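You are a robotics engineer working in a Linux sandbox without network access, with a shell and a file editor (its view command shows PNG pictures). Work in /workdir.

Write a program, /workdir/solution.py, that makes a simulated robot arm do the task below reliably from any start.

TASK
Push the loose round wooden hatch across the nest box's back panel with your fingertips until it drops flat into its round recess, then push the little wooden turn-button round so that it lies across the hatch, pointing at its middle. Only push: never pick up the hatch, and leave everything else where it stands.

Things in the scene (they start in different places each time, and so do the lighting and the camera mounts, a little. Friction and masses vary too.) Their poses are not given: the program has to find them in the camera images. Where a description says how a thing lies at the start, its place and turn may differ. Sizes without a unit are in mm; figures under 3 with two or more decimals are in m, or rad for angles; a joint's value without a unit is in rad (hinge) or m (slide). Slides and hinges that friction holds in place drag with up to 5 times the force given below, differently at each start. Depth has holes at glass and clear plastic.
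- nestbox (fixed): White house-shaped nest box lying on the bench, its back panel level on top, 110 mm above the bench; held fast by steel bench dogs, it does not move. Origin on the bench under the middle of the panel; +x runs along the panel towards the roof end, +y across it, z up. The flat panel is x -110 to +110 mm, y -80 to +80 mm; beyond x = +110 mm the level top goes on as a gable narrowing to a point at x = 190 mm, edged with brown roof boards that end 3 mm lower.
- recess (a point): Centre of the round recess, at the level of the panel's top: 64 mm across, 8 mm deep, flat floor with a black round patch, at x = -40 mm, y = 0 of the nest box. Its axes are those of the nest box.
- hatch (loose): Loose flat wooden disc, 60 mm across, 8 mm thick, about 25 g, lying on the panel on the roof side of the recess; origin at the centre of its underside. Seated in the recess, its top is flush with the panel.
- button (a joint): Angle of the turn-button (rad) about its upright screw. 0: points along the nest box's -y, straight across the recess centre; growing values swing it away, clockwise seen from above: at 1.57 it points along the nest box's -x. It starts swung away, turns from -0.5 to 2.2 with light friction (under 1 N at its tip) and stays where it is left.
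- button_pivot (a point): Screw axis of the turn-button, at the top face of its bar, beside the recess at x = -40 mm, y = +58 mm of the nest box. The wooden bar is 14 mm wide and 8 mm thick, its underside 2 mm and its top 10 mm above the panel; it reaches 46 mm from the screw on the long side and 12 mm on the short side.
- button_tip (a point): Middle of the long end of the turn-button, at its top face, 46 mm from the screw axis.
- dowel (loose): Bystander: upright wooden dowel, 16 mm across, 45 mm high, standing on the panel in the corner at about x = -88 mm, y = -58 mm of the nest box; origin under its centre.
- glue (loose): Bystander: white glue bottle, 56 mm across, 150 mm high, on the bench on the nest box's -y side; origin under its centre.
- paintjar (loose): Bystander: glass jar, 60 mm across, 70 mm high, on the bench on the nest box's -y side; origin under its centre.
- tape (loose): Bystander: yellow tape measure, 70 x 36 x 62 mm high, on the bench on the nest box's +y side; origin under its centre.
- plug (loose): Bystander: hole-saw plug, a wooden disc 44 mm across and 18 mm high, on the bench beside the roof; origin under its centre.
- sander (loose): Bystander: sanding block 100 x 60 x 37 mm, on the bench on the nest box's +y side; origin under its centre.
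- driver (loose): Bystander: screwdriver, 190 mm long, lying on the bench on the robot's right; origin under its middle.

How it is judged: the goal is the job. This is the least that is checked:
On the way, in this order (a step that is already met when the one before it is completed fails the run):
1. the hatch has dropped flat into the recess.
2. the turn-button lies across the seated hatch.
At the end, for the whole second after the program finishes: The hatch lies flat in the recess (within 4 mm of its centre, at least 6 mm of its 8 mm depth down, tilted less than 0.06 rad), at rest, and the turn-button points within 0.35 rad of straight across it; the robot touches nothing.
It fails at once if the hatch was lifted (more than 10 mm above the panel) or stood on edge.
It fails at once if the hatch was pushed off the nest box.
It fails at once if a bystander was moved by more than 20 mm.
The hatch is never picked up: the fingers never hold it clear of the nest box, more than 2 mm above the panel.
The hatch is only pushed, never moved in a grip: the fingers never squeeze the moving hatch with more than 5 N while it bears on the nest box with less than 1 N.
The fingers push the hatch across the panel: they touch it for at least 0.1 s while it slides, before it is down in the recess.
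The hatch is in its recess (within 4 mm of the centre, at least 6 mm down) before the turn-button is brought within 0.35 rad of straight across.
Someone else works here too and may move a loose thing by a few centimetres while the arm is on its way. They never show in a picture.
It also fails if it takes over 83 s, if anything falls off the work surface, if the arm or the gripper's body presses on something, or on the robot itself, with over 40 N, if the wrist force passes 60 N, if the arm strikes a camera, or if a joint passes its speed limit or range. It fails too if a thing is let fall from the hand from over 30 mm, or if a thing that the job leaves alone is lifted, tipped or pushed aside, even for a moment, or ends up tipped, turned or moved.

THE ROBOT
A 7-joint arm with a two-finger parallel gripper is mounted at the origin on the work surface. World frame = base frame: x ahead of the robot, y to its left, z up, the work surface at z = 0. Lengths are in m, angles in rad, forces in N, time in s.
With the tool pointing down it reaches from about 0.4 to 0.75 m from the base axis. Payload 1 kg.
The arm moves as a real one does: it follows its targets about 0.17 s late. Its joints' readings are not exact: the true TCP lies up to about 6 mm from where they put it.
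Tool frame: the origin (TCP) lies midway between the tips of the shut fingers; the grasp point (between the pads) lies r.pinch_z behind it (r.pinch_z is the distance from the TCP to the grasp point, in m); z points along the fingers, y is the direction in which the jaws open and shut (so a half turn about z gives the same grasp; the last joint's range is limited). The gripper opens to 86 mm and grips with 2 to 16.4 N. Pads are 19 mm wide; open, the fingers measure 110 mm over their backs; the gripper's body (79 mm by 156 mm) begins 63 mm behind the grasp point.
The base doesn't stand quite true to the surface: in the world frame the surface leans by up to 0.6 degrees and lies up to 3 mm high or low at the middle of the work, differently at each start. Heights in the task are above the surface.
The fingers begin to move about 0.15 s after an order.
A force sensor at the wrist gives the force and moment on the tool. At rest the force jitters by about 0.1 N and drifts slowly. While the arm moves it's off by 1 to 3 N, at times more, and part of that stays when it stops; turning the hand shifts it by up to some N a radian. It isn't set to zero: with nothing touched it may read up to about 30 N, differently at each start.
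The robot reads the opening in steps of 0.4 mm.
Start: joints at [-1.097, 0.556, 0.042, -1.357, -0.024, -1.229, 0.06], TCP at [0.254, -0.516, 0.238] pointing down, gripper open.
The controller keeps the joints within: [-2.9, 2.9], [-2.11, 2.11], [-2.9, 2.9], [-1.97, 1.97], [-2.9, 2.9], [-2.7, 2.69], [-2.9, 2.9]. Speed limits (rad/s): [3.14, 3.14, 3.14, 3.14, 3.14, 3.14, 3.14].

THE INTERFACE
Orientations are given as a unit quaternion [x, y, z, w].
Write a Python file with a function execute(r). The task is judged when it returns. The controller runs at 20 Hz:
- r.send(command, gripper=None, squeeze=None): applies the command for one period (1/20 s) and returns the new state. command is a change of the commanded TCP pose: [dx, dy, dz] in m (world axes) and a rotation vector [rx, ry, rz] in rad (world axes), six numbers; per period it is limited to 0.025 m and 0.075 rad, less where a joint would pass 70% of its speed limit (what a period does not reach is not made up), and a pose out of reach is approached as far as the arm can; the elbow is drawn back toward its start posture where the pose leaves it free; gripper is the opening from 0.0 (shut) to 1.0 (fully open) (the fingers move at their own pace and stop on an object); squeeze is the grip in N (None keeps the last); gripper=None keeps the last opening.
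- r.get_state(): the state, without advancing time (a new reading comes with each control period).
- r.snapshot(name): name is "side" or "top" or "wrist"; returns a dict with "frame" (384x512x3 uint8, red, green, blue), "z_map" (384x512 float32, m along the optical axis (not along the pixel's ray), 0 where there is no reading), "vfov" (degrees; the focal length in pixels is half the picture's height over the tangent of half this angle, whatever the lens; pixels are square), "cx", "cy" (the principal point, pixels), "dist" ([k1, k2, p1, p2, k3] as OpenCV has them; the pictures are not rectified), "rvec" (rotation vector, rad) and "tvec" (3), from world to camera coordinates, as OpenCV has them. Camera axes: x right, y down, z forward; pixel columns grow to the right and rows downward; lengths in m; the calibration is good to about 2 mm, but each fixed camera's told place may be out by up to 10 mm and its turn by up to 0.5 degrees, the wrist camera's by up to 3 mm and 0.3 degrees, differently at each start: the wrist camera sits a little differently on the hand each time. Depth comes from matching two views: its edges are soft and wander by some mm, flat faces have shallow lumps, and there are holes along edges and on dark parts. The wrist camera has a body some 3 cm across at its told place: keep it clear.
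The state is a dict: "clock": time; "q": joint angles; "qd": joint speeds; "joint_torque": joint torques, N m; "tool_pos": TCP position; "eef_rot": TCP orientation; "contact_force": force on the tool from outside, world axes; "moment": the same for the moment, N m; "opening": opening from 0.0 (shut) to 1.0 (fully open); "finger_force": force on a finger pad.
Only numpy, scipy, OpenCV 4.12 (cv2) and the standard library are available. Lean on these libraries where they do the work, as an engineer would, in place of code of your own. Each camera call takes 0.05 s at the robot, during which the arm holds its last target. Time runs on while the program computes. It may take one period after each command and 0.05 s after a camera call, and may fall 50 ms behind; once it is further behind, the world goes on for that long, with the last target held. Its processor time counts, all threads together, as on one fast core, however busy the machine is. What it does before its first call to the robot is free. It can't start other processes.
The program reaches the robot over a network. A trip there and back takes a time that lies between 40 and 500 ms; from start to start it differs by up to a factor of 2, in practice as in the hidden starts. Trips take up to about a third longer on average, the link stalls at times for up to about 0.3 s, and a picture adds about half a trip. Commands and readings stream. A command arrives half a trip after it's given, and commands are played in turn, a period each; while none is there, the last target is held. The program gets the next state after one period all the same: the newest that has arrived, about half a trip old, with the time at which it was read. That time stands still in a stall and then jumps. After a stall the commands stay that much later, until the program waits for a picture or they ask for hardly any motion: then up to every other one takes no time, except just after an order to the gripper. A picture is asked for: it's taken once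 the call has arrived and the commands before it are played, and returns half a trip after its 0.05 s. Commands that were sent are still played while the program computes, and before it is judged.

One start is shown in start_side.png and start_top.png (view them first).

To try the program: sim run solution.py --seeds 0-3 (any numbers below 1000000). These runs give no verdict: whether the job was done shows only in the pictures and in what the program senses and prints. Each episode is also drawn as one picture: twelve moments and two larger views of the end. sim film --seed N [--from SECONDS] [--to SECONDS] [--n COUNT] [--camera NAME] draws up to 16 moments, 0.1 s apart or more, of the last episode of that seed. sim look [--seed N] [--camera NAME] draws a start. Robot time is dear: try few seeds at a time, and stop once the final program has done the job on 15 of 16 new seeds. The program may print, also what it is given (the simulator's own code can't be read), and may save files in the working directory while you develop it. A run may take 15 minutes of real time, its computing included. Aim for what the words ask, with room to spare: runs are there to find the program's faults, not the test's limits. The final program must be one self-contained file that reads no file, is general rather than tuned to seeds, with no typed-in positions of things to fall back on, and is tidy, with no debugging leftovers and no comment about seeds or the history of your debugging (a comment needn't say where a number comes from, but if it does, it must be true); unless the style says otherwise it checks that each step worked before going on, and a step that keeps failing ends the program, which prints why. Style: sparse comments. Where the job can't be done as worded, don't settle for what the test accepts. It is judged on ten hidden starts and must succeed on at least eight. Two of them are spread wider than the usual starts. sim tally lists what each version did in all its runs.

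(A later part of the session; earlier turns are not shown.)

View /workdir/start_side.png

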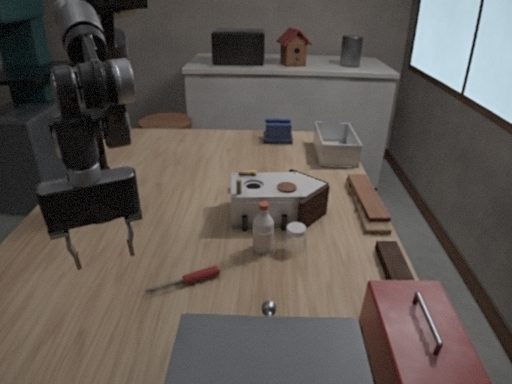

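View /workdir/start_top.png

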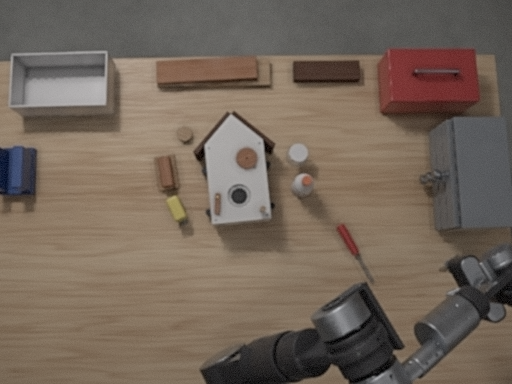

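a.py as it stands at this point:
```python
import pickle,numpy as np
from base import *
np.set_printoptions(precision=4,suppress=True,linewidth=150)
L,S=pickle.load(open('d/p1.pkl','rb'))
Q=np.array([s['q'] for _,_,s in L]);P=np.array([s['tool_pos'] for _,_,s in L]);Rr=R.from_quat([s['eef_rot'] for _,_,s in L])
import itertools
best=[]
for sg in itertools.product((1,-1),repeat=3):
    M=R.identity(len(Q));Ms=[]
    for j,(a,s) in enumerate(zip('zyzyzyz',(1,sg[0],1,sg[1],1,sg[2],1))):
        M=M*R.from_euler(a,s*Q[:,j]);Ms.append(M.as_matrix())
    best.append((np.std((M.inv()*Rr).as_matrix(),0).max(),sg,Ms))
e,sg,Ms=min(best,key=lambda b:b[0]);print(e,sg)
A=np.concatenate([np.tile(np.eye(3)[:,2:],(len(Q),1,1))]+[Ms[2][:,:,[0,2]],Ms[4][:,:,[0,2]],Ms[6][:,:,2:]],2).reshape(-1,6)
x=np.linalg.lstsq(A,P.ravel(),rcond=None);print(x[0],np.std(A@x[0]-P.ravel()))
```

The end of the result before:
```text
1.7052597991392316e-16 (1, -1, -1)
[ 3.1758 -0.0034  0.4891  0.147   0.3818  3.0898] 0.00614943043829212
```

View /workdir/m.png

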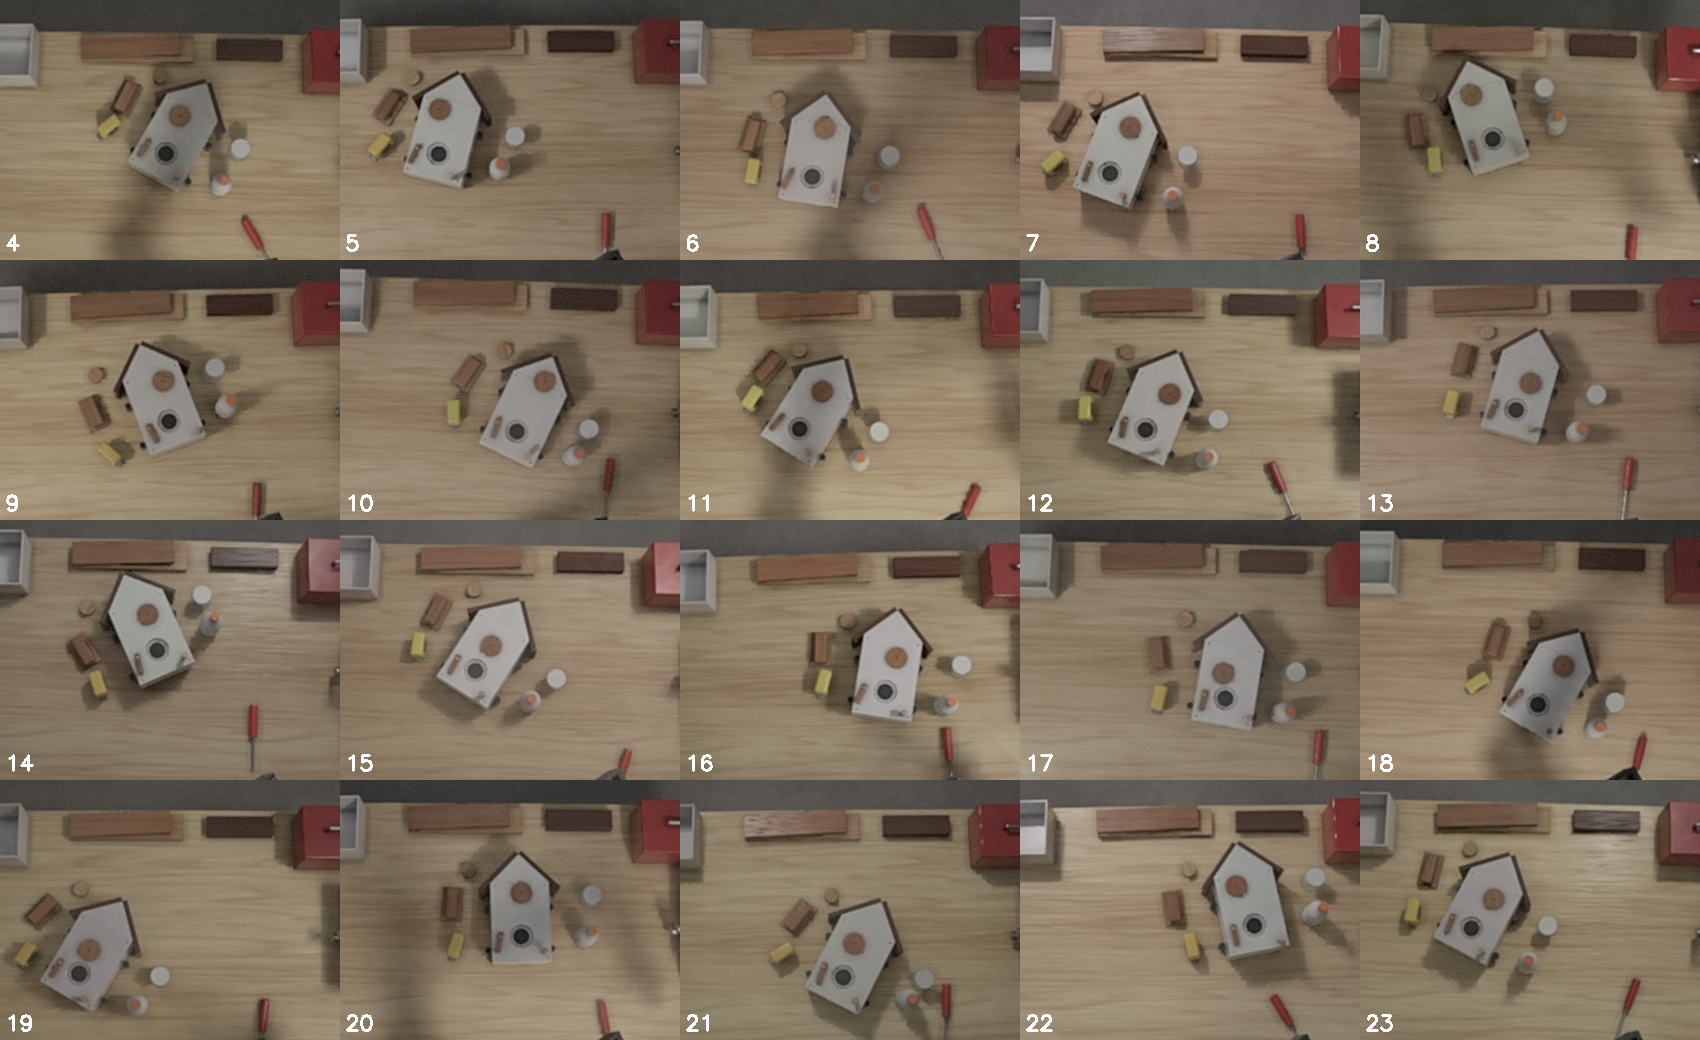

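```bash
cd /workdir; cat >> a.py <<'E'
print((R.from_matrix(Ms[6]).inv()*Rr)[0].as_matrix())
A=np.concatenate([np.tile(np.eye(3)[:,2:],(len(Q),1,1))]+[Ms[i] for i in range(7)],2).reshape(len(Q)*3,-1)
x=np.linalg.lstsq(A,P.ravel(),rcond=1e-9);print(x[0][0],x[0][1:].reshape(-1,3),np.std(A@x[0]-P.ravel()))
E
python3 a.py
```

```text
1.7052597991392316e-16 (1, -1, -1)
[ 3.1758 -0.0034  0.4891  0.147   0.3818  3.0898] 0.00614943043829212
[[-1. -0. -0.]
 [ 0. -1.  0.]
 [-0.  0.  1.]]
0.14110500000001094 [[ 0.      0.0471  0.1411]
 [-0.      0.0471  0.2266]
 [ 0.     -0.0363  0.2266]
 [ 0.     -0.0363  0.1759]
 [ 0.     -0.0229  0.1759]
 [ 0.     -0.0229  0.1546]
 [ 0.     -0.      0.1546]] 7.969515231418479e-16
```

```bash
cd /workdir; cat > solution.py <<'E'
"""Push the hatch into its recess, then push the turn-button across it.

Panel coordinates: x, y of the nest box, and height above its panel. Lengths in m.
"""
import cv2
import numpy as np
from scipy.optimize import least_squares
from scipy.spatial.transform import Rotation

# Nest box and its parts
PANEL_HEIGHT = 0.110
OUTLINE = np.array([[-0.11, -0.08], [0.11, -0.08], [0.19, 0.0], [0.11, 0.08], [-0.11, 0.08]])
RECESS = np.array([-0.040, 0.0])
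PIVOT = np.array([-0.040, 0.058])
HATCH_RADIUS, HATCH_THICKNESS, PATCH_RADIUS = 0.030, 0.008, 0.0225
BAR_LENGTH, BAR_HALF_WIDTH, BAR_MID_HEIGHT = 0.046, 0.007, 0.006

# Robot
PERIOD = 0.05
SHOULDER = np.array([0.0, 0.0, 0.282])
WRIST_TO_TCP, USABLE_SPAN = 0.309, 0.78
FULL_OPENING, TIP_HALF_WIDTH, TIP_THICKNESS = 0.086, 0.0095, 0.008

# Pushing
CRADLE_GAP = 0.036
HATCH_PUSH_HEIGHT, BUTTON_PUSH_HEIGHT, HOVER_HEIGHT = 0.003, 0.0045, 0.028
BUTTON_LEVER, BUTTON_TOLERANCE = 0.032, 0.15
TOUCH_FORCE, JAM_FORCE = 2.0, 6.0
TIME_LIMIT = 83.0


class Failure(Exception):
    pass


def heading(angle):
    return np.array([np.cos(angle), np.sin(angle)])


def turned(xy, angle):
    c, s = heading(angle)
    return np.asarray(xy) @ np.array([[c, s], [-s, c]])


def bar_direction(angle):
    return np.array([-np.sin(angle), -np.cos(angle)])


def outside_by(xy):
    """Signed distance from the outline of the level top, negative inside."""
    edges = np.roll(OUTLINE, -1, axis=0) - OUTLINE
    normals = np.c_[edges[:, 1], -edges[:, 0]] / np.linalg.norm(edges, axis=1)[:, None]
    return (xy @ normals.T - (normals * OUTLINE).sum(1)).max(-1)


def fit_plane(points):
    """Robust (slope x, slope y, height at the origin)."""
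    points = points[::max(1, len(points) // 2500)]
    design = np.c_[points[:, :2], np.ones(len(points))]
    return least_squares(lambda p: design @ p - points[:, 2], [0, 0, np.median(points[:, 2])],
                         jac=lambda p: design.copy(), loss="cauchy", f_scale=0.001).x


def disc(radius):
    n = int(np.ceil(radius))
    return (np.hypot(*np.mgrid[-n:n + 1, -n:n + 1]) <= radius).astype(np.float32)


def peak(score):
    return np.unravel_index(np.argmax(score), score.shape)


class Panel:
    def __init__(self, origin, axes):
        self.origin, self.axes = origin, axes
        self.yaw = np.arctan2(axes[1, 0], axes[0, 0])

    def world(self, xy, height):
        return self.origin + self.axes @ np.r_[xy, height]

    def local(self, points):
        return (points - self.origin) @ self.axes


class Picture:
    def __init__(self, shot):
        self.rgb = shot["frame"]
        depth = np.where(shot["z_map"] > 0, shot["z_map"], np.nan)
        rows, cols = depth.shape
        focal = rows / 2 / np.tan(np.radians(shot["vfov"]) / 2)
        self.matrix = np.array([[focal, 0, shot["cx"]], [0, focal, shot["cy"]], [0, 0, 1]])
        self.dist = np.asarray(shot["dist"], float)
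        self.rot = Rotation.from_rotvec(shot["rvec"]).as_matrix()
        self.shift = np.asarray(shot["tvec"], float)
        pixels = np.dstack(np.meshgrid(np.arange(cols), np.arange(rows))).astype(np.float32)
        rays = cv2.undistortPoints(pixels.reshape(-1, 1, 2), self.matrix, self.dist)
        rays = np.dstack([rays.reshape(rows, cols, 2), np.ones_like(depth)])
        self.points = (rays * depth[..., None] - self.shift) @ self.rot
        hsv = cv2.cvtColor(cv2.blur(self.rgb, (3, 3)), cv2.COLOR_RGB2HSV)
        self.pale = (hsv[..., 1] < 60) & (hsv[..., 2] > 45)


def find_panel(picture):
    """Fit the house outline to the pale patches at panel height; None if none fits."""
    mask = (picture.pale & (abs(picture.points[..., 2] - PANEL_HEIGHT) < 0.025)).astype(np.uint8)
    solid = cv2.morphologyEx(mask, cv2.MORPH_CLOSE, np.ones((3, 3)))
    solid = cv2.morphologyEx(solid, cv2.MORPH_OPEN, np.ones((3, 3)))
    best, best_share = None, 0.55
    for contour in cv2.findContours(solid, cv2.RETR_EXTERNAL, cv2.CHAIN_APPROX_NONE)[0]:
        if cv2.contourArea(contour) < 2000:
            continue
        rim = picture.points[contour[:, 0, 1], contour[:, 0, 0]]
        rim = rim[abs(rim[:, 2] - PANEL_HEIGHT) < 0.025, :2]
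        inside = cv2.drawContours(np.zeros_like(mask), [contour], 0, 1, -1) & mask
        height = np.median(picture.points[inside > 0, 2])
        axis = np.linalg.eigh(np.cov(rim.T))[1][:, 1]
        for yaw in np.arctan2(axis[1], axis[0]) + np.array([0, np.pi]):
            guess = np.r_[rim.mean(0) - turned(OUTLINE.mean(0), yaw), yaw, 0]
            fit = least_squares(lambda p: outside_by(turned(rim - p[:2], -p[2])) - p[3], guess,
                                loss="cauchy", f_scale=0.004)
            share = np.mean(abs(fit.fun) < 0.004)
            if share > best_share and abs(fit.x[3]) < 0.008:
                best_share = share
                best = Panel(np.r_[fit.x[:2], height], Rotation.from_euler("z", fit.x[2]).as_matrix())
    return best


class PanelView:
    """A wrist picture, measured in panel coordinates."""

    def __init__(self, picture, panel):
        self.picture, self.panel = picture, panel
        self.points = panel.local(picture.points)
        xy = self.points[..., :2]
        self.bare = (picture.pale & (abs(self.points[..., 2]) < 0.02) & (outside_by(xy) < -0.006)
                     & (np.linalg.norm(xy - RECESS, axis=2) > 0.04))
        if self.bare.sum() < 1000:
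            raise Failure("the wrist camera does not see the panel")
        self.level = np.median(self.points[self.bare, 2])
        self.points[..., 2] -= self.level
        colour = (picture.rgb / np.median(picture.rgb[self.bare], axis=0)).astype(np.float32)
        self.grey = colour.mean(2)
        red, _, blue = cv2.split(cv2.blur(colour, (3, 3)))
        self.brown = (red - blue) / (red + blue + 0.05) > 0.09

    def rectify(self, image, centre, reach, step, height):
        """Resample an image on a square grid at a height; returns it and the grid's x, y."""
        ticks = np.arange(-reach, reach + step / 2, step)
        corner = self.panel.world(centre - reach, height + self.level)
        camera = self.picture
        to_camera = np.c_[camera.rot @ self.panel.axes[:, :2] * step, camera.rot @ corner + camera.shift]
        maps = cv2.initUndistortRectifyMap(camera.matrix, camera.dist, np.linalg.inv(to_camera),
                                           np.eye(3), (len(ticks),) * 2, cv2.CV_32FC1)
        grid = centre + np.dstack(np.meshgrid(ticks, ticks))
        return cv2.remap(image.astype(np.float32), *maps, cv2.INTER_LINEAR), grid

    def patch_centre(self):
        """Centre of the black patch on the recess floor, or None."""
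        step = 0.0005
        grey, grid = self.rectify(self.grey, RECESS, 0.06, step, -HATCH_THICKNESS)
        usable, _ = self.rectify(~self.brown & ~(self.points[..., 2] > 0.02), RECESS, 0.06, step,
                                 -HATCH_THICKNESS)
        shade = np.log(cv2.GaussianBlur(grey, (0, 0), 1.5) + 0.02)
        slope = np.dstack(np.gradient(shade)[::-1])
        dark = (usable * (grey < 0.6)).astype(np.float32)
        centre = grid[peak(cv2.filter2D(dark, -1, disc(PATCH_RADIUS / step)))]
        spokes = heading(np.linspace(0, 2 * np.pi, 72, endpoint=False)).T
        for band in (0.008, 0.004, 0.002):
            samples = centre + spokes[:, None] * (PATCH_RADIUS + np.arange(-band, band, step / 2))[:, None]
            where = ((samples - grid[0, 0]) / step).astype(np.float32)
            rise = (cv2.remap(slope, where, None, cv2.INTER_LINEAR) * spokes[:, None]).sum(2)
            rise *= cv2.remap(usable, where, None, cv2.INTER_LINEAR).min(1, keepdims=True)
            rim = samples[np.arange(len(spokes)), rise.argmax(1)][rise.max(1) > 0.04]
            if len(rim) < 24:
                return None
            centre = least_squares(lambda c: np.linalg.norm(rim - c, axis=1) - PATCH_RADIUS, centre,
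                                   loss="cauchy", f_scale=0.0007).x
        return centre

    def pilot_hole(self, near, height=HATCH_THICKNESS):
        """The small dark hole in the middle of the hatch, within 8 mm of `near`, or None."""
        step = 0.00025
        grey, grid = self.rectify(self.grey, near, 0.016, step, height)
        brown, _ = self.rectify(self.brown, near, 0.016, step, height)
        grey = cv2.GaussianBlur(grey, (0, 0), 0.001 / step)
        ring = cv2.circle(np.zeros((37, 37), np.uint8), (18, 18), 18, 1)
        contrast = 1 - grey / (cv2.erode(grey, ring) + 1e-3)
        contrast *= (np.linalg.norm(grid - near, axis=2) < 0.008) & (grey > 0.02)
        contrast *= cv2.filter2D(brown, -1, ring / ring.sum()) > 0.8
        if contrast.max() < 0.08:
            return None
        around = np.linalg.norm(grid - grid[peak(contrast)], axis=2) < 0.003
        return grid[around & (contrast > contrast.max() / 2)].mean(0)

    def hatch_top(self, centre, button):
        """Height and tilt of the wood around `centre`, leaving out the button; None if bare."""
        points = self.points[self.brown & (abs(self.points[..., 2]) < 0.02)]
        points = points[np.linalg.norm(points[:, :2] - centre, axis=1) < 0.8 * HATCH_RADIUS]
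        along = np.clip((points[:, :2] - PIVOT) @ bar_direction(button), 0, BAR_LENGTH)
        nearest = PIVOT + along[:, None] * bar_direction(button)
        points = points[np.linalg.norm(points[:, :2] - nearest, axis=1) > 2 * BAR_HALF_WIDTH]
        if len(points) < 300:
            return None
        plane = fit_plane(points - np.r_[centre, 0])
        return plane[2], np.hypot(*plane[:2])

    def hatch_centre(self, button):
        step = 0.001
        wood = self.brown & ~(abs(self.points[..., 2] - 0.005) > 0.012)
        wood, grid = self.rectify(wood, OUTLINE.mean(0), 0.16, step, HATCH_THICKNESS)
        kernel = disc(HATCH_RADIUS / step)
        cover = cv2.filter2D(wood * (outside_by(grid) < 0), -1, kernel / kernel.sum())
        centre = grid[peak(cover)]
        top = self.hatch_top(centre, button) if cover.max() > 0.5 else None
        if top is None:
            return None
        hole = self.pilot_hole(centre, min(top[0], HATCH_THICKNESS))
        return centre if hole is None else hole

    def hatch_seated(self, button):
        top = self.hatch_top(RECESS, button)
        return top is not None and top[0] < 0.002 and top[1] < 0.06

    def button_angle(self):
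        """Angle of the raised wooden bar about the pivot, or None."""
        height = self.points[..., 2]
        raised = self.brown & ~(height < 0.005) & ~(height > 0.016)
        raised, grid = self.rectify(raised, PIVOT, 0.05, 0.001, BAR_MID_HEIGHT)
        offsets, weight = (grid - PIVOT).reshape(-1, 2), raised.ravel()
        angles = np.arange(-0.6, 2.3, 0.02)
        along = offsets @ bar_direction(angles)
        across = abs(offsets @ bar_direction(angles + np.pi / 2))
        bar = (along > 0.008) * (along < BAR_LENGTH) * np.exp(-(across / BAR_HALF_WIDTH) ** 2)
        cover = weight @ bar / bar.sum(0)
        if cover.max() < 0.45:
            return None
        return angles[cover > 0.85 * cover.max()].mean()


def hand_rotation(position, yaw):
    """Fingers down, leaning along `yaw` only as far as reaching `position` takes."""
    for lean in np.arange(0, 0.3, 0.01):
        rotation = Rotation.from_euler("ZYX", [yaw, -lean, np.pi])
        if np.linalg.norm(position - rotation.apply([0, 0, WRIST_TO_TCP]) - SHOULDER) < USABLE_SPAN:
            return rotation
    raise Failure("the work is out of reach")


class Arm:
    def __init__(self, r):
        self.r = r
        self.state = r.get_state()
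        self.command = np.array(self.state["tool_pos"])
        self.rotation = Rotation.from_quat(self.state["eef_rot"])
        # The controller's target starts a few mm from the first reading; this is measured at rest.
        self.offset, self.offsets = np.zeros(3), []

    @property
    def target(self):
        return self.command + self.offset

    @property
    def tip_drop(self):
        """How far the lowest edge of a leaning fingertip lies under the TCP."""
        return TIP_HALF_WIDTH * abs(self.rotation.as_matrix()[2, 0])

    def step(self, change, opening=None):
        self.state = self.r.send(list(change), gripper=opening)
        self.command = self.command + change[:3]
        self.rotation = Rotation.from_rotvec(change[3:]) * self.rotation

    def wait(self, seconds):
        """Hold still; returns the mean force over the last readings."""
        forces = []
        for _ in range(round(seconds / PERIOD)):
            self.step(np.zeros(6))
            forces.append(self.state["contact_force"])
        return np.mean(forces[-3:], axis=0)

    def move(self, position, speed, rotation=None, opening=None):
        turn = np.zeros(3) if rotation is None else (rotation * self.rotation.inv()).as_rotvec()
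        change = np.r_[position - self.target, turn]
        seconds = max(np.linalg.norm(change[:3]) / speed, np.linalg.norm(turn) / 0.7, 0.3)
        phase = np.linspace(0, 1, int(seconds / PERIOD) + 2)
        for share in np.diff(phase ** 2 * (3 - 2 * phase)):
            self.step(change * share, opening)

    def push(self, waypoints, speed):
        """Follow a path at an even speed; False if it was cut short by a jam."""
        path = np.array([self.target, *waypoints])
        length = np.r_[0, np.cumsum(np.linalg.norm(np.diff(path, axis=0), axis=1))]
        unloaded, strained = np.array(self.state["contact_force"]), 0
        for s in np.linspace(0, length[-1], int(length[-1] / speed / PERIOD) + 2)[1:]:
            point = np.array([np.interp(s, length, axis) for axis in path.T])
            self.step(np.r_[point - self.target, 0, 0, 0])
            strained = strained + 1 if np.linalg.norm(self.state["contact_force"] - unloaded) > JAM_FORCE else 0
            if strained >= 2:
                return False
        return True

    def touch_down(self, depth):
        """Creep down until the fingertips feel something; the TCP there, or None."""
        lifts, goal = [self.wait(0.2)[2]], self.target[2] - depth
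        while self.target[2] > goal:
            self.step(np.array([0, 0, -0.005 * PERIOD, 0, 0, 0]))
            lifts.append(self.state["contact_force"][2])
            if min(lifts[-2:]) - np.median(lifts[-30:]) > TOUCH_FORCE:
                return np.array(self.state["tool_pos"])
        return None

    def look(self):
        """A wrist picture with the arm at rest."""
        self.wait(0.5)
        shot = self.r.snapshot("wrist")
        self.state = self.r.get_state()
        self.offsets.append(self.state["tool_pos"] - self.command)
        self.offset = np.median(self.offsets, axis=0)
        return Picture(shot)


class Job:
    def __init__(self, r):
        self.r, self.arm = r, Arm(r)
        self.panel = self.hatch = self.button = None
        self.seated = False
        self.touch_level = None
        # From the hatch's centre to the TCP while both fingertips bear on its rim, in hand axes.
        self.cradle = np.array([TIP_HALF_WIDTH + np.sqrt(HATCH_RADIUS ** 2 - (CRADLE_GAP / 2) ** 2), 0])

    def run(self):
        self.locate_box()
        self.survey()
        self.seat_hatch()
        self.turn_button()

    def need_time(self, seconds, what):
        if self.arm.state["clock"] + seconds > TIME_LIMIT:
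            raise Failure(f"no time left to {what}")

    def at(self, xy, height):
        """TCP position that puts the fingertips at a height above the panel."""
        return self.panel.world(xy, height + (self.touch_level or 0) + self.arm.tip_drop)

    def tcp(self):
        return self.panel.local(self.arm.state["tool_pos"])[:2]

    def fly(self, xy, height, yaw=0.0, opening=None, speed=0.12):
        rotation = hand_rotation(self.panel.world(xy, height), self.panel.yaw + yaw)
        self.arm.move(self.at(xy, height), speed, rotation, opening)

    def rise(self, height=HOVER_HEIGHT, back=(0, 0)):
        xy = self.panel.local(self.arm.target)[:2]
        self.arm.move(self.at(xy + back, height), 0.06)

    def view(self):
        return PanelView(self.arm.look(), self.panel)

    def locate_box(self):
        for _ in range(3):
            self.panel = find_panel(Picture(self.r.snapshot("top")))
            if self.panel is not None:
                break
        else:
            raise Failure("the nest box is not in the top picture")
        self.fly([0.03, 0], 0.14, opening=1.0, speed=0.22)
        self.arm.wait(0.3)

    def survey(self):
        """Tie the panel frame to the wrist camera, and find the button and the hatch in it."""
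        for _ in range(3):
            view = self.view()
            slope_x, slope_y, height = fit_plane(view.points[view.bare])
            tilt = Rotation.from_rotvec([slope_y, -slope_x, 0]).as_matrix()
            levelled = Panel(self.panel.world([0, 0], height + view.level), self.panel.axes @ tilt)
            patch = PanelView(view.picture, levelled).patch_centre()
            if patch is not None:
                self.panel = Panel(levelled.world(patch - RECESS, 0), levelled.axes)
                self.inspect(PanelView(view.picture, self.panel))
                return
        raise Failure("the recess was not found")

    def inspect(self, view=None):
        for _ in range(3):
            view = view or self.view()
            self.button = view.button_angle()
            if self.button is not None:
                self.seated = view.hatch_seated(self.button)
                self.hatch = RECESS if self.seated else view.hatch_centre(self.button)
                if self.hatch is not None:
                    return
            view = None
        raise Failure(f"the {'turn-button' if self.button is None else 'hatch'} was not found")

    def feel_panel(self, xy):
        """Measure the panel's height with the fingertips; False if they did not meet it."""
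        self.arm.move(self.at(xy, 0.009), 0.04)
        self.arm.wait(0.3)
        contact = self.arm.touch_down(0.02)
        level = np.inf if contact is None else self.panel.local(contact)[2] - self.arm.tip_drop
        if abs(level) < 0.005:
            self.touch_level = level
        self.rise(0.012)
        return self.touch_level is not None

    def push_hatch(self, overshoot):
        """One try at pushing the hatch home; False if it was broken off before the recess."""
        away = self.hatch - RECESS
        distance = np.linalg.norm(away)
        away = away / max(distance, 1e-6)
        # A limited turn keeps the fingers clear of the button and the dowel.
        yaw = np.clip(np.arctan2(away[1], away[0]), -0.5, 0.5)
        start = self.hatch + turned(self.cradle + [0.010, 0], yaw)
        self.fly(start, HOVER_HEIGHT, yaw, CRADLE_GAP / FULL_OPENING)
        seen = self.view().pilot_hole(self.hatch)
        if seen is None or np.linalg.norm(seen - self.hatch) > 0.004:
            print("the hatch is no longer where it was")
            return False

        if self.touch_level is None:
            tips = start + turned([[0, CRADLE_GAP / 2], [0, -CRADLE_GAP / 2]], yaw)
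            over_panel = outside_by(tips).min() < 0
            spot = start if over_panel else (self.hatch + RECESS) / 2
            if not over_panel:
                self.arm.move(self.at(spot, HOVER_HEIGHT), 0.1)
            if not self.feel_panel(spot):
                print("the fingertips did not meet the panel where expected")
                return False
            if not over_panel:
                self.rise()
                self.arm.move(self.at(start, HOVER_HEIGHT), 0.1)
        self.arm.move(self.at(start, HATCH_PUSH_HEIGHT), 0.025)
        self.arm.wait(0.4)

        def behind(xy):
            return self.at(xy + turned(self.cradle, yaw), HATCH_PUSH_HEIGHT)

        if distance > 0.035:
            short = RECESS + 0.024 * away
            if not self.arm.push([behind(self.hatch), behind(short)], 0.025):
                print("the push met resistance")
                return False
            seen = self.view().pilot_hole(self.tcp_goal() - turned(self.cradle, yaw))
            if seen is None:
                print("the hatch is not between the fingertips")
                return False
            self.cradle = turned(self.tcp() - seen, -yaw)
        if not self.arm.push([behind(RECESS - overshoot * away)], 0.012):
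            print("the hatch jammed at the recess")
        self.arm.wait(0.4)
        self.rise(HATCH_PUSH_HEIGHT, 0.004 * heading(yaw))
        return True

    def tcp_goal(self):
        return self.panel.local(self.arm.target)[:2]

    def seat_hatch(self):
        pushes = 0
        for _ in range(5):
            self.need_time(12, "push the hatch")
            arrived = self.push_hatch(0.0005 + 0.001 * pushes)
            pushes += arrived
            self.rise()
            if arrived:
                self.fly([-0.04, 0], 0.10, opening=1.0)
            else:
                self.fly([0.03, 0], 0.14, opening=1.0)
            self.inspect()
            if self.seated:
                print("the hatch lies flat in the recess")
                return
        raise Failure("the hatch would not drop into the recess")

    def beside_bar(self, angle, side, gap=0.0):
        """Where the shut fingertips bear on one side of the bar when it stands at `angle`."""
        normal = side * bar_direction(angle + np.pi / 2)
        standoff = BAR_HALF_WIDTH + abs(normal) @ [TIP_HALF_WIDTH, TIP_THICKNESS] + gap
        return PIVOT + BUTTON_LEVER * bar_direction(angle) + standoff * normal

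    def sweep(self, first, last, side, speed):
        angles = np.linspace(first, last, int(abs(first - last) / 0.05) + 2)
        return self.arm.push([self.at(self.beside_bar(a, side), BUTTON_PUSH_HEIGHT) for a in angles], speed)

    def push_button(self):
        side = np.sign(self.button)
        start = self.beside_bar(self.button, side, gap=0.009)
        self.fly(start, HOVER_HEIGHT, opening=0.0)
        self.arm.wait(0.4)
        self.arm.move(self.at(start, 0.014), 0.04)
        short = side * min(abs(self.button), 0.25)
        if (self.arm.push([self.at(start, BUTTON_PUSH_HEIGHT)], 0.015)
                and self.sweep(self.button, short, side, 0.028)):
            seen = self.view().button_angle()
            remaining = short if seen is None else np.clip(seen, short - 0.2, short + 0.2)
            self.sweep(short, short - remaining, side, 0.015)
            self.arm.wait(0.3)
            self.rise(BUTTON_PUSH_HEIGHT, [-0.004 * side, 0])
        else:
            print("the fingers met resistance at the turn-button")
        self.rise()

    def turn_button(self):
        for _ in range(3):
            self.need_time(10, "turn the button")
            self.push_button()
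            self.fly([-0.065, 0], 0.09)
            self.inspect()
            if not self.seated:
                raise Failure("the hatch is no longer flat in the recess")
            if abs(self.button) < BUTTON_TOLERANCE:
                print(f"the turn-button lies across the hatch ({self.button:+.2f} rad)")
                return
        raise Failure(f"the turn-button stays at {self.button:+.2f} rad")


def execute(r):
    try:
        Job(r).run()
    except Failure as reason:
        print(f"stopped: {reason}")
E
cat > a.py <<'E'
import pickle,time,numpy as np
from solution import *
np.set_printoptions(precision=2,suppress=True,linewidth=150)
L,S=pickle.load(open('d/p1.pkl','rb'))
t=time.process_time();p=find_panel(Picture(S['top'][0]));print(p.origin*1e3,p.yaw,time.process_time()-t)
class A:
    def look(s): return Picture(S['hi'][0])
j=Job.__new__(Job);j.arm=A();j.panel=p
t=time.process_time();j.survey();print(j.panel.origin*1e3,j.panel.axes,j.hatch*1e3,j.button,j.seated,time.process_time()-t)
m=lambda x:None if x is None else np.array(x)*1e3
for k in ('hi','hi4','mid','lo','shut'):
    t=time.process_time();v=PanelView(Picture(S[k][0]),j.panel)
    print(k,round(time.process_time()-t,2),m(v.level),m(v.patch_centre()),m(v.pilot_hole(j.hatch)),m(v.pilot_hole(j.hatch+[.012,0])),m(v.hatch_top(j.hatch,1.57)),v.button_angle())
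E
python3 a.py
```

```text
[547.16 -82.84 111.34] -0.5802577432607684 0.04586776400000003
[540.92 -84.62 114.56] [[ 0.84  0.55 -0.  ]
 [-0.55  0.84 -0.01]
 [-0.    0.01  1.  ]] [65.68  8.33] 1.630000000000002 False 0.32374731200000006
hi 0.16 0.014474068938038263 [-39.99   0.01] [65.69  8.33] None [8.16 3.15] 1.630000000000002
hi4 0.17 0.03222601601476739 [-46.54  11.04] [65.65  8.39] None [8.13 1.88] 1.5900000000000019
mid 0.18 0.015397904323823874 [-39.9   -0.44] [65.41  7.89] None [8.17 1.29] None
lo 0.18 -0.1733147673601859 None [65.19  7.57] None [8.19 4.54] None
shut 0.18 0.06810881897397672 [-40.05  -0.24] [65.53  8.03] None [8.15 2.98] None
```

```bash
cd /workdir; python3 - <<'E'
s=open('solution.py').read()
a=s.index("        slope = np.dstack(np.gradient(shade)");b=s.index("    def pilot_hole")
s=s[:a]+'''        slope = np.dstack(np.gradient(shade)[::-1]) * cv2.erode(usable, np.ones((5, 5)))[..., None]
        radius = PATCH_RADIUS / step
        y, x = np.mgrid[-50:51, -50:51]
        ring = np.exp(-((np.hypot(x, y) - radius) / 2) ** 2)
        votes = cv2.filter2D(slope[..., 0], -1, ring * x) + cv2.filter2D(slope[..., 1], -1, ring * y)
        centre = grid[peak(votes)]
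        spokes = heading(np.linspace(0, 2 * np.pi, 72, endpoint=False)).T
        samples = centre + spokes[:, None] * (PATCH_RADIUS + np.arange(-0.003, 0.003, step / 2))[:, None]
        where = ((samples - grid[0, 0]) / step).astype(np.float32)
        rise = (cv2.remap(slope, where, None, cv2.INTER_LINEAR) * spokes[:, None]).sum(2)
        rim = samples[np.arange(len(spokes)), rise.argmax(1)][rise.max(1) > 0.04]
        if len(rim) < 24:
            return None
        fit = least_squares(lambda c: np.linalg.norm(rim - c, axis=1) - PATCH_RADIUS, centre,
                            loss="cauchy", f_scale=0.0007)
        return fit.x if np.sum(abs(fit.fun) < 0.001) >= 24 else None

'''+s[b:]
open('solution.py','w').write(s)
E
python3 a.py
cat > wrap.txt <<'E'

import pickle, time
_execute = execute
class _Rec:
    def __init__(s, r): s.r=r; s.L=[]; s.S=[]; s.job=None
    def get_state(s): return s.r.get_state()
    def send(s, c, **k):
        st=s.r.send(c, **k); s.L.append((s.job.arm.target+c[:3], st, len(s.S))); return st
    def snapshot(s, n):
        p=s.r.snapshot(n); j=s.job; s.S.append((n,p,s.r.get_state(),None if j.panel is None else (j.panel.origin,j.panel.axes))); return p
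def _trace(cls,name):
    f=getattr(cls,name)
    def g(self,*a,**k):
        o=f(self,*a,**k)
        try: t=np.round(np.array(o,float)*(1 if name=='button_angle' else 1e3),2)
        except Exception: t=o
        _T.append(f"{_R[0].r.get_state()['clock']:.1f} {name} {t}"); return o
    setattr(cls,name,g)
_T=[];_R=[None]
for _n in ('patch_centre','pilot_hole','hatch_top','button_angle'): _trace(PanelView,_n)
def execute(r):
    rec=_R[0]=_Rec(r); rec.job=j=Job(rec)
    try: j.run()
    except Failure as e: print('stopped:',e)
    finally:
        print(' | '.join(_T)); print('level',j.touch_level,'cradle',j.cradle*1e3,'box',j.panel.origin.round(3),round(j.panel.yaw,2))
        fn='d/r_%d.pkl'%(time.time()*100); print(fn)
        pickle.dump((rec.L,rec.S,j.panel.origin,j.panel.axes,j.touch_level),open(fn,'wb'))
E
cat solution.py wrap.txt > dev.py; sim run dev.py --seeds 0
```

```text
[547.16 -82.84 111.34] -0.5802577432607684 0.041682580999999996
[540.95 -84.63 114.56] [[ 0.84  0.55 -0.  ]
 [-0.55  0.84 -0.01]
 [-0.    0.01  1.  ]] [65.63  8.32] 1.630000000000002 False 0.32042620600000005
hi 0.17 0.014429285531515647 [-40.04   0.  ] [65.66  8.33] None [8.16 3.21] 1.630000000000002
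hi4 0.18 0.032226016014766 [-40.     0.01] [65.61  8.38] None [8.13 1.91] 1.5900000000000019
mid 0.17 0.015384215260111663 [-39.95  -0.44] [65.37  7.88] None [8.19 1.09] None
lo 0.17 -0.17361950506093948 None [65.18  7.57] None [8.17 4.97] None
shut 0.19 0.06817922737684065 [-40.04  -0.32] [65.53  8.  ] None [8.15 4.04] None
seed 0: ran (31.31 s, 0.52 s of it while the program computed)
  peaks (forces smoothed over 0.04 s; joint_speed as a share of its limit): {'wrist_N': 10.08, 'joint_speed': 0.17}
  printed:
    the hatch lies flat in the recess
    the turn-button lies across the hatch (-0.03 rad)
    4.1 patch_centre [-44.21  -4.92] | 4.2 button_angle 1.63 | 4.2 hatch_top nan | 4.2 hatch_top [8.16 0.34] | 4.2 pilot_hole [65.54  8.42] | 6.3 pilot_hole [65.13  7.72] | 15.9 pilot_hole [-16.31   2.5 ] | 20.8 button_angle 1.63 | 20.8 hatch_top [-0.06  0.3 ] | 26.4 button_angle 0.32 | 29.9 button_angle -0.03 | 29.9 hatch_top [-0.05  2.26]
    level -0.0013736264182065312 cradle [33.54981044 -0.34421407] box [ 0.541 -0.085  0.115] -0.58
    d/r_179922017409.pkl
seed 0 drawn, picture: /workdir/pics/film_3_0.png
1 run
```

View /workdir/pics/film_3_0.png

```bash
cd /workdir; cat > lg.py <<'E'
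import pickle,sys,numpy as np,cv2
np.set_printoptions(precision=1,suppress=True,linewidth=150,floatmode='fixed')
L,S,o,A,lv=pickle.load(open(sys.argv[1],'rb'));lv=lv or 0
k=int(sys.argv[2]) if len(sys.argv)>2 else 3
f0=None
for i,(c,s,n) in enumerate(L):
    p=(s['tool_pos']-o)@A*1e3-[0,0,lv*1e3];c=(c-o)@A*1e3-[0,0,lv*1e3]
    if p[2]<15 and abs(p[0])<200:
        if f0 is None:f0=s['contact_force']
        if i%k==0:print('%.2f'%s['clock'],n,c,p,(s['contact_force']-f0)@A,round(s['finger_force'],1))
I=[x[1]['frame'][...,::-1] for x in S[1:]]
while len(I)%3:I.append(I[0]*0)
cv2.imwrite('m.png',np.vstack([np.hstack(I[i:i+3]) for i in range(0,len(I),3)]))
E
python3 lg.py d/r_179922017409.pkl
```

View /workdir/m.png

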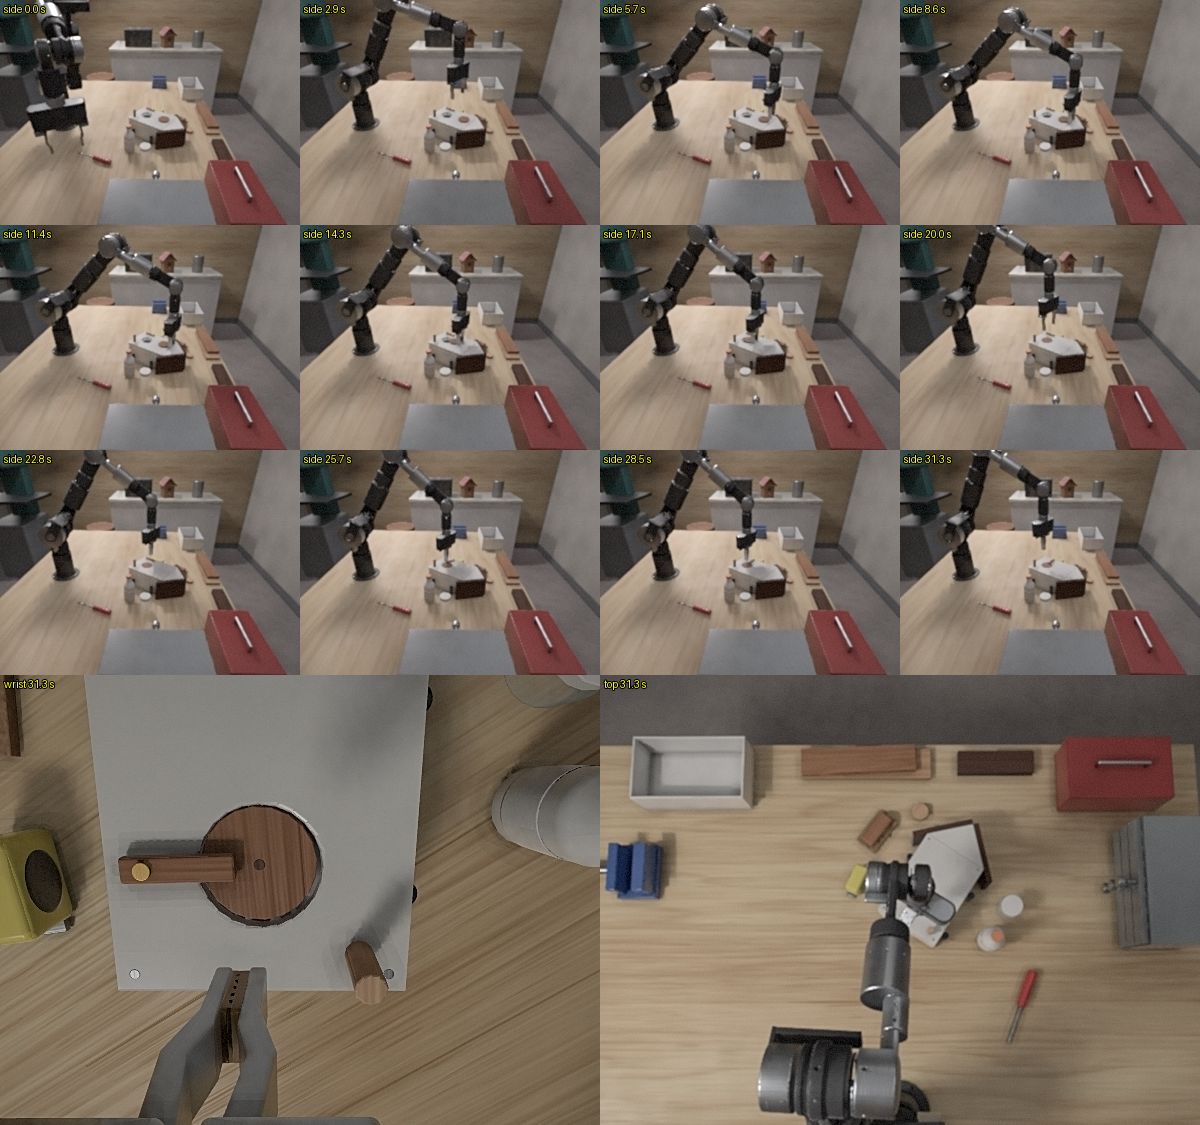

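```text
7.22 3 [108.9  11.9  10.4] [109.1  12.5  11.8] [ 0.3  0.1 -0.3] 0.0
7.38 3 [108.9  11.9  10.1] [109.1  12.3  10.9] [ 0.7 -0.2 -0.1] 0.0
7.53 3 [108.9  11.9   9.4] [108.9  12.2  10.6] [ 0.6  0.0 -0.2] 0.0
7.67 3 [108.9  11.9   8.6] [108.6  12.1  10.3] [ 0.5 -0.0 -0.2] 0.0
7.83 3 [108.9  11.8   7.9] [108.5  12.1   9.8] [ 0.6  0.2 -0.3] 0.0
7.97 3 [108.9  11.8   7.1] [108.4  12.0   9.0] [ 0.5 -0.1 -0.2] 0.0
8.13 3 [108.9  11.8   6.4] [108.4  12.0   8.2] [ 0.6  0.0 -0.2] 0.0
8.28 3 [108.9  11.8   5.6] [108.4  12.0   7.6] [ 0.6  0.0 -0.0] 0.0
8.43 3 [108.9  11.8   4.9] [108.5  12.0   6.9] [ 0.5 -0.3  0.1] 0.0
8.58 3 [108.9  11.8   4.1] [108.6  12.1   6.1] [ 0.4 -0.0 -0.0] 0.0
8.72 3 [108.9  11.8   3.4] [108.6  12.1   5.5] [ 0.5 -0.2  0.2] 0.0
8.88 3 [108.9  11.8   2.6] [108.7  12.1   4.8] [ 0.4 -0.3 -0.2] 0.0
9.03 3 [108.9  11.8   1.9] [108.8  12.2   4.1] [ 0.4 -0.4  0.2] 0.0
9.17 3 [108.9  11.8   1.1] [108.9  12.2   3.5] [ 0.4 -0.3  0.0] 0.0
9.32 3 [108.9  11.8   0.4] [109.1  12.2   2.8] [ 0.4 -0.2  0.2] 0.0
9.45 3 [108.9  11.8  -0.4] [109.2  12.3   2.2] [ 0.4 -0.3  0.1] 0.0
9.62 3 [108.9  11.8  -1.1] [109.2  12.3   1.4] [ 0.9 -0.0  0.3] 0.0
9.77 3 [108.9  11.7  -1.9] [108.7  12.1   0.4] [ 0.3 -0.5  0.1] 0.0
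9.92 3 [108.9  11.7  -2.6] [108.8  12.1   0.1] [ 0.3 -0.4  0.6] 0.2
10.07 3 [108.9  11.7  -3.4] [108.8  12.1   0.0] [-0.8 -0.7  3.5] 1.6
10.22 3 [108.9  11.7   4.3] [108.8  12.1  -0.0] [-1.9 -0.8  6.9] 3.3
10.37 3 [108.9  11.7  12.0] [108.9  12.1  -0.1] [-2.4 -1.0  8.8] 4.3
10.53 3 [108.9  11.8   9.2] [108.9  12.1  -0.1] [-2.6 -1.0  9.7] 4.8
10.68 3 [108.9  11.9   4.4] [108.8  12.1  -0.0] [1.0 0.2 7.0] 3.4
10.83 3 [108.9  11.9   3.0] [104.4  10.1   1.3] [-0.3 -0.9 -0.6] 0.0
10.97 3 [108.9  11.9   3.0] [107.1  11.4   5.6] [ 0.8 -0.2  0.1] 0.0
11.12 3 [108.9  11.9   3.0] [108.1  12.0   5.1] [ 0.4 -0.6 -0.3] 0.0
11.28 3 [106.4  11.7   3.0] [109.2  12.3   5.0] [-0.0 -0.7 -0.5] 0.0
11.43 3 [102.7  11.4   3.0] [109.6  12.6   5.3] [ 0.4 -0.6 -0.7] 0.0
11.58 3 [99.0 11.1  3.0] [110.0  12.7   5.4] [ 0.3 -0.3 -0.2] 0.0
11.72 3 [95.3 10.8  3.0] [106.5  12.2   2.2] [ 1.0 -0.4  0.5] 0.0
11.87 3 [91.6 10.5  3.0] [102.4  11.6   0.8] [ 0.0 -0.7  0.1] 0.0
12.02 3 [87.9 10.2  3.0] [98.4 11.4  1.7] [ 0.8 -0.5 -0.7] 0.0
12.17 3 [84.1  9.9  3.0] [95.0 11.1  2.6] [ 0.7 -0.3 -0.6] 0.0
12.32 3 [80.4  9.6  3.0] [91.3 10.8  2.9] [ 0.4  0.1 -0.4] 0.0
12.47 3 [76.7  9.3  3.0] [87.4 10.5  3.0] [ 0.2 -0.1  0.1] 0.0
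12.62 3 [73.0  9.0  3.0] [83.7 10.2  3.0] [ 0.5 -0.1 -0.2] 0.0
12.78 3 [69.3  8.7  3.0] [80.0  9.9  3.0] [ 0.5  0.1 -0.4] 0.0
12.93 3 [65.6  8.4  3.0] [76.3  9.6  3.0] [ 0.9 -0.4 -0.3] 0.0
13.07 3 [61.9  8.1  3.0] [72.6  9.3  3.0] [ 1.0  0.2 -0.2] 0.0
13.22 3 [58.2  7.8  3.0] [68.9  9.0  3.1] [ 0.6 -0.5 -0.2] 0.0
13.37 3 [54.4  7.5  3.0] [65.4  8.7  3.0] [ 0.4 -0.2 -0.3] 0.0
13.53 3 [50.7  7.2  3.0] [61.4  8.4  3.0] [ 0.1 -0.1 -0.2] 0.0
13.67 3 [47.0  6.9  3.0] [57.9  8.1  3.0] [ 0.7 -0.2 -0.3] 0.0
13.82 3 [43.3  6.6  3.0] [54.0  7.8  3.1] [ 0.4 -0.4 -0.3] 0.0
13.97 3 [39.6  6.3  3.0] [50.3  7.5  3.1] [-0.1 -0.5  0.7] 0.0
14.11 3 [35.9  6.1  3.0] [47.0  7.3  3.0] [ 0.4 -0.1  0.2] 0.0
14.28 3 [32.2  5.8  3.0] [42.9  6.9  3.0] [ 0.6 -0.4 -0.2] 0.0
14.42 3 [28.5  5.5  3.0] [39.4  6.6  3.0] [ 0.8 -0.1 -0.1] 0.0
14.57 3 [24.7  5.2  3.0] [35.5  6.3  3.1] [ 0.7 -0.4 -0.1] 0.0
14.72 3 [21.0  4.9  3.0] [31.8  6.0  3.1] [ 0.6 -0.5 -0.2] 0.0
14.88 3 [17.3  4.6  3.0] [27.8  5.8  3.1] [ 0.7 -0.6 -0.5] 0.0
15.03 3 [17.3  4.6  3.0] [24.3  5.5  3.1] [ 0.5 -0.4 -0.4] 0.0
15.18 3 [17.3  4.6  3.0] [20.4  5.2  3.0] [ 0.3 -0.1 -0.1] 0.0
15.32 3 [17.3  4.6  3.0] [17.8  5.1  3.1] [ 0.4 -0.3 -0.3] 0.0
15.98 4 [16.0  4.7  3.0] [17.1  4.8  3.0] [ 0.7 -0.1 -0.3] 0.0
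16.13 4 [14.2  4.5  3.0] [17.1  4.8  3.0] [ 0.6 -0.3 -0.2] 0.1
16.28 4 [12.4  4.3  3.0] [17.1  4.9  3.0] [ 0.7 -0.3 -0.2] 0.0
16.40 4 [10.7  4.1  3.0] [15.8  4.7  2.6] [ 0.3 -0.7 -0.0] 0.1
16.58 4 [8.9 4.0 3.0] [13.9  4.5  2.9] [ 0.6 -0.1 -0.3] 0.1
16.74 4 [7.1 3.8 3.0] [12.6  4.4  3.0] [ 0.5 -0.0 -0.2] 0.1
16.88 4 [5.4 3.6 3.0] [11.1  4.2  2.9] [ 1.0 -0.1 -0.1] 0.1
17.03 4 [3.6 3.4 3.0] [9.4 4.1 3.0] [ 0.7 -0.4  0.3] 0.1
17.18 4 [1.8 3.2 3.0] [7.7 3.9 3.0] [ 0.4 -0.2 -0.1] 0.1
17.32 4 [0.1 3.0 3.0] [6.0 3.7 3.0] [ 0.5 -0.3 -0.3] 0.1
17.48 4 [-1.7  2.8  3.0] [4.1 3.5 3.0] [ 0.8 -0.4 -0.5] 0.1
17.62 4 [-3.5  2.7  3.0] [2.5 3.3 3.0] [ 0.5 -0.2 -0.6] 0.1
17.77 4 [-5.3  2.5  3.0] [0.7 3.2 3.0] [ 0.3 -0.1 -0.3] 0.0
17.93 4 [-7.0  2.3  3.0] [-1.3  2.9  2.9] [0.4 0.0 0.0] 0.0
18.08 4 [-7.0  2.3  3.0] [-3.0  2.8  2.9] [ 0.6  0.1 -0.1] 0.0
18.23 4 [-7.0  2.3  3.0] [-4.8  2.6  2.9] [ 0.6 -0.7 -0.3] 0.0
18.38 4 [-6.7  2.3  3.0] [-6.4  2.4  2.9] [ 0.7 -0.0  0.1] 0.0
18.53 4 [-4.1  2.5  3.0] [-6.9  2.4  3.0] [ 0.7 -0.3  0.1] 0.0
18.68 4 [-3.0  2.6  3.9] [-7.0  2.3  2.9] [ 0.5 -0.3  0.0] 0.0
18.82 4 [-3.0  2.6 13.4] [-7.0  2.2  2.9] [ 0.7 -0.3 -0.1] 0.0
18.99 4 [-3.0  2.6 24.8] [-6.2  2.7  3.8] [ 0.6 -0.7 -0.5] 0.0
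19.13 4 [-3.6  2.6 29.0] [-4.7  3.6  6.0] [ 0.5 -0.4 -0.2] 0.0
19.28 4 [-10.4   2.1  42.3] [-5.3  2.6 11.2] [-0.4 -0.6 -1.1] 0.0
23.12 5 [-70.5  84.4   6.0] [-70.6  84.9  12.6] [ 0.4 -0.2  0.2] 0.0
23.27 5 [-70.6  83.0   4.5] [-70.9  85.4  10.1] [ 0.1 -0.1 -0.1] 0.0
23.43 5 [-70.8  78.9   4.5] [-71.1  85.6   7.8] [0.4 0.1 0.2] 0.0
23.57 5 [-71.3  74.9   4.5] [-70.9  85.2   5.7] [ 0.7  0.1 -0.0] 0.0
23.73 5 [-73.1  71.2   4.5] [-71.5  83.5   4.3] [ 0.4 -0.3  0.4] 0.0
23.88 5 [-74.9  67.5   4.5] [-72.9  80.3   2.3] [0.4 0.1 0.3] 0.0
24.02 5 [-76.2  63.6   4.5] [-73.2  74.8   1.3] [-0.1 -0.2 -1.0] 0.6
24.18 5 [-76.9  59.6   4.5] [-74.0  72.5   3.1] [ 0.8  1.3 -1.4] 0.8
24.32 5 [-77.1  55.5   4.5] [-75.0  68.6   4.1] [ 1.3  1.8 -1.0] 0.9
24.48 5 [-76.8  51.4   4.5] [-75.7  64.0   4.6] [ 1.1  1.6 -1.1] 0.8
24.62 5 [-75.9  47.3   4.5] [-76.3  59.8   4.9] [1.4 2.4 0.1] 0.8
24.77 5 [-74.5  43.5   4.5] [-76.9  55.4   4.8] [0.5 1.8 0.1] 0.7
24.93 5 [-72.6  39.8   4.5] [-76.9  51.1   4.5] [ 0.4  2.0 -0.0] 0.7
25.07 5 [-70.3  36.4   4.5] [-76.0  47.1   4.4] [ 0.7  2.1 -0.2] 0.7
25.23 5 [-67.5  33.4   4.5] [-74.7  43.2   4.4] [ 0.7  1.7 -0.1] 0.6
25.38 5 [-65.5  31.5   4.5] [-72.8  39.5   4.3] [-0.0  1.7  0.1] 0.6
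25.52 5 [-65.5  31.5   4.5] [-70.8  35.9   4.4] [ 0.1  1.6 -0.2] 0.6
25.68 5 [-65.5  31.5   4.5] [-68.7  32.2   4.4] [-0.4  1.5  0.0] 0.6
25.82 5 [-65.5  31.5   4.5] [-67.7  30.4   4.4] [-0.4  1.1 -0.1] 0.5
26.53 6 [-63.8  30.1   4.5] [-65.4  30.5   5.0] [-1.2 -1.1  0.5] 0.6
26.68 6 [-62.0  28.9   4.5] [-65.4  30.6   4.9] [-1.5 -1.1  0.9] 0.7
26.84 6 [-60.0  27.7   4.5] [-65.1  30.8   4.6] [-1.7 -1.5  1.0] 0.7
26.92 6 [-58.0  26.7   4.5] [-64.6  30.6   4.6] [-1.7 -1.0  0.9] 0.8
27.13 6 [-56.0  25.7   4.5] [-61.1  29.1   4.6] [-1.0 -0.3  0.6] 0.7
27.28 6 [-54.8  24.9   4.5] [-59.2  28.4   4.6] [-0.7  0.5  0.2] 0.6
27.43 6 [-54.8  24.9   4.5] [-58.8  28.2   4.6] [-0.6  1.2  0.3] 0.5
27.58 6 [-55.1  24.9   4.5] [-57.4  26.7   4.5] [-0.8  1.4  0.2] 0.5
27.74 6 [-57.7  24.9   4.5] [-55.7  25.2   4.4] [-1.0  1.0  0.3] 0.6
27.88 6 [-58.8  24.9   5.5] [-55.3  25.1   4.4] [-1.3  0.9  0.6] 0.7
28.03 6 [-58.8  24.9  16.2] [-55.2  25.1   4.4] [-1.2  1.0  0.9] 0.7
28.19 6 [-58.8  24.9  27.0] [-55.2  24.8   4.1] [-0.3  0.3  0.3] 0.2
28.33 6 [-59.2  23.0  32.6] [-57.2  23.9   4.7] [ 0.3  0.3 -0.4] 0.0
28.42 6 [-61.1  15.5  51.3] [-59.5  23.7   9.8] [-0.1 -0.6  0.4] 0.0
28.42 6 [-63.4   6.5  73.9] [-59.5  23.7   9.8] [-0.1 -0.6  0.4] 0.0
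```

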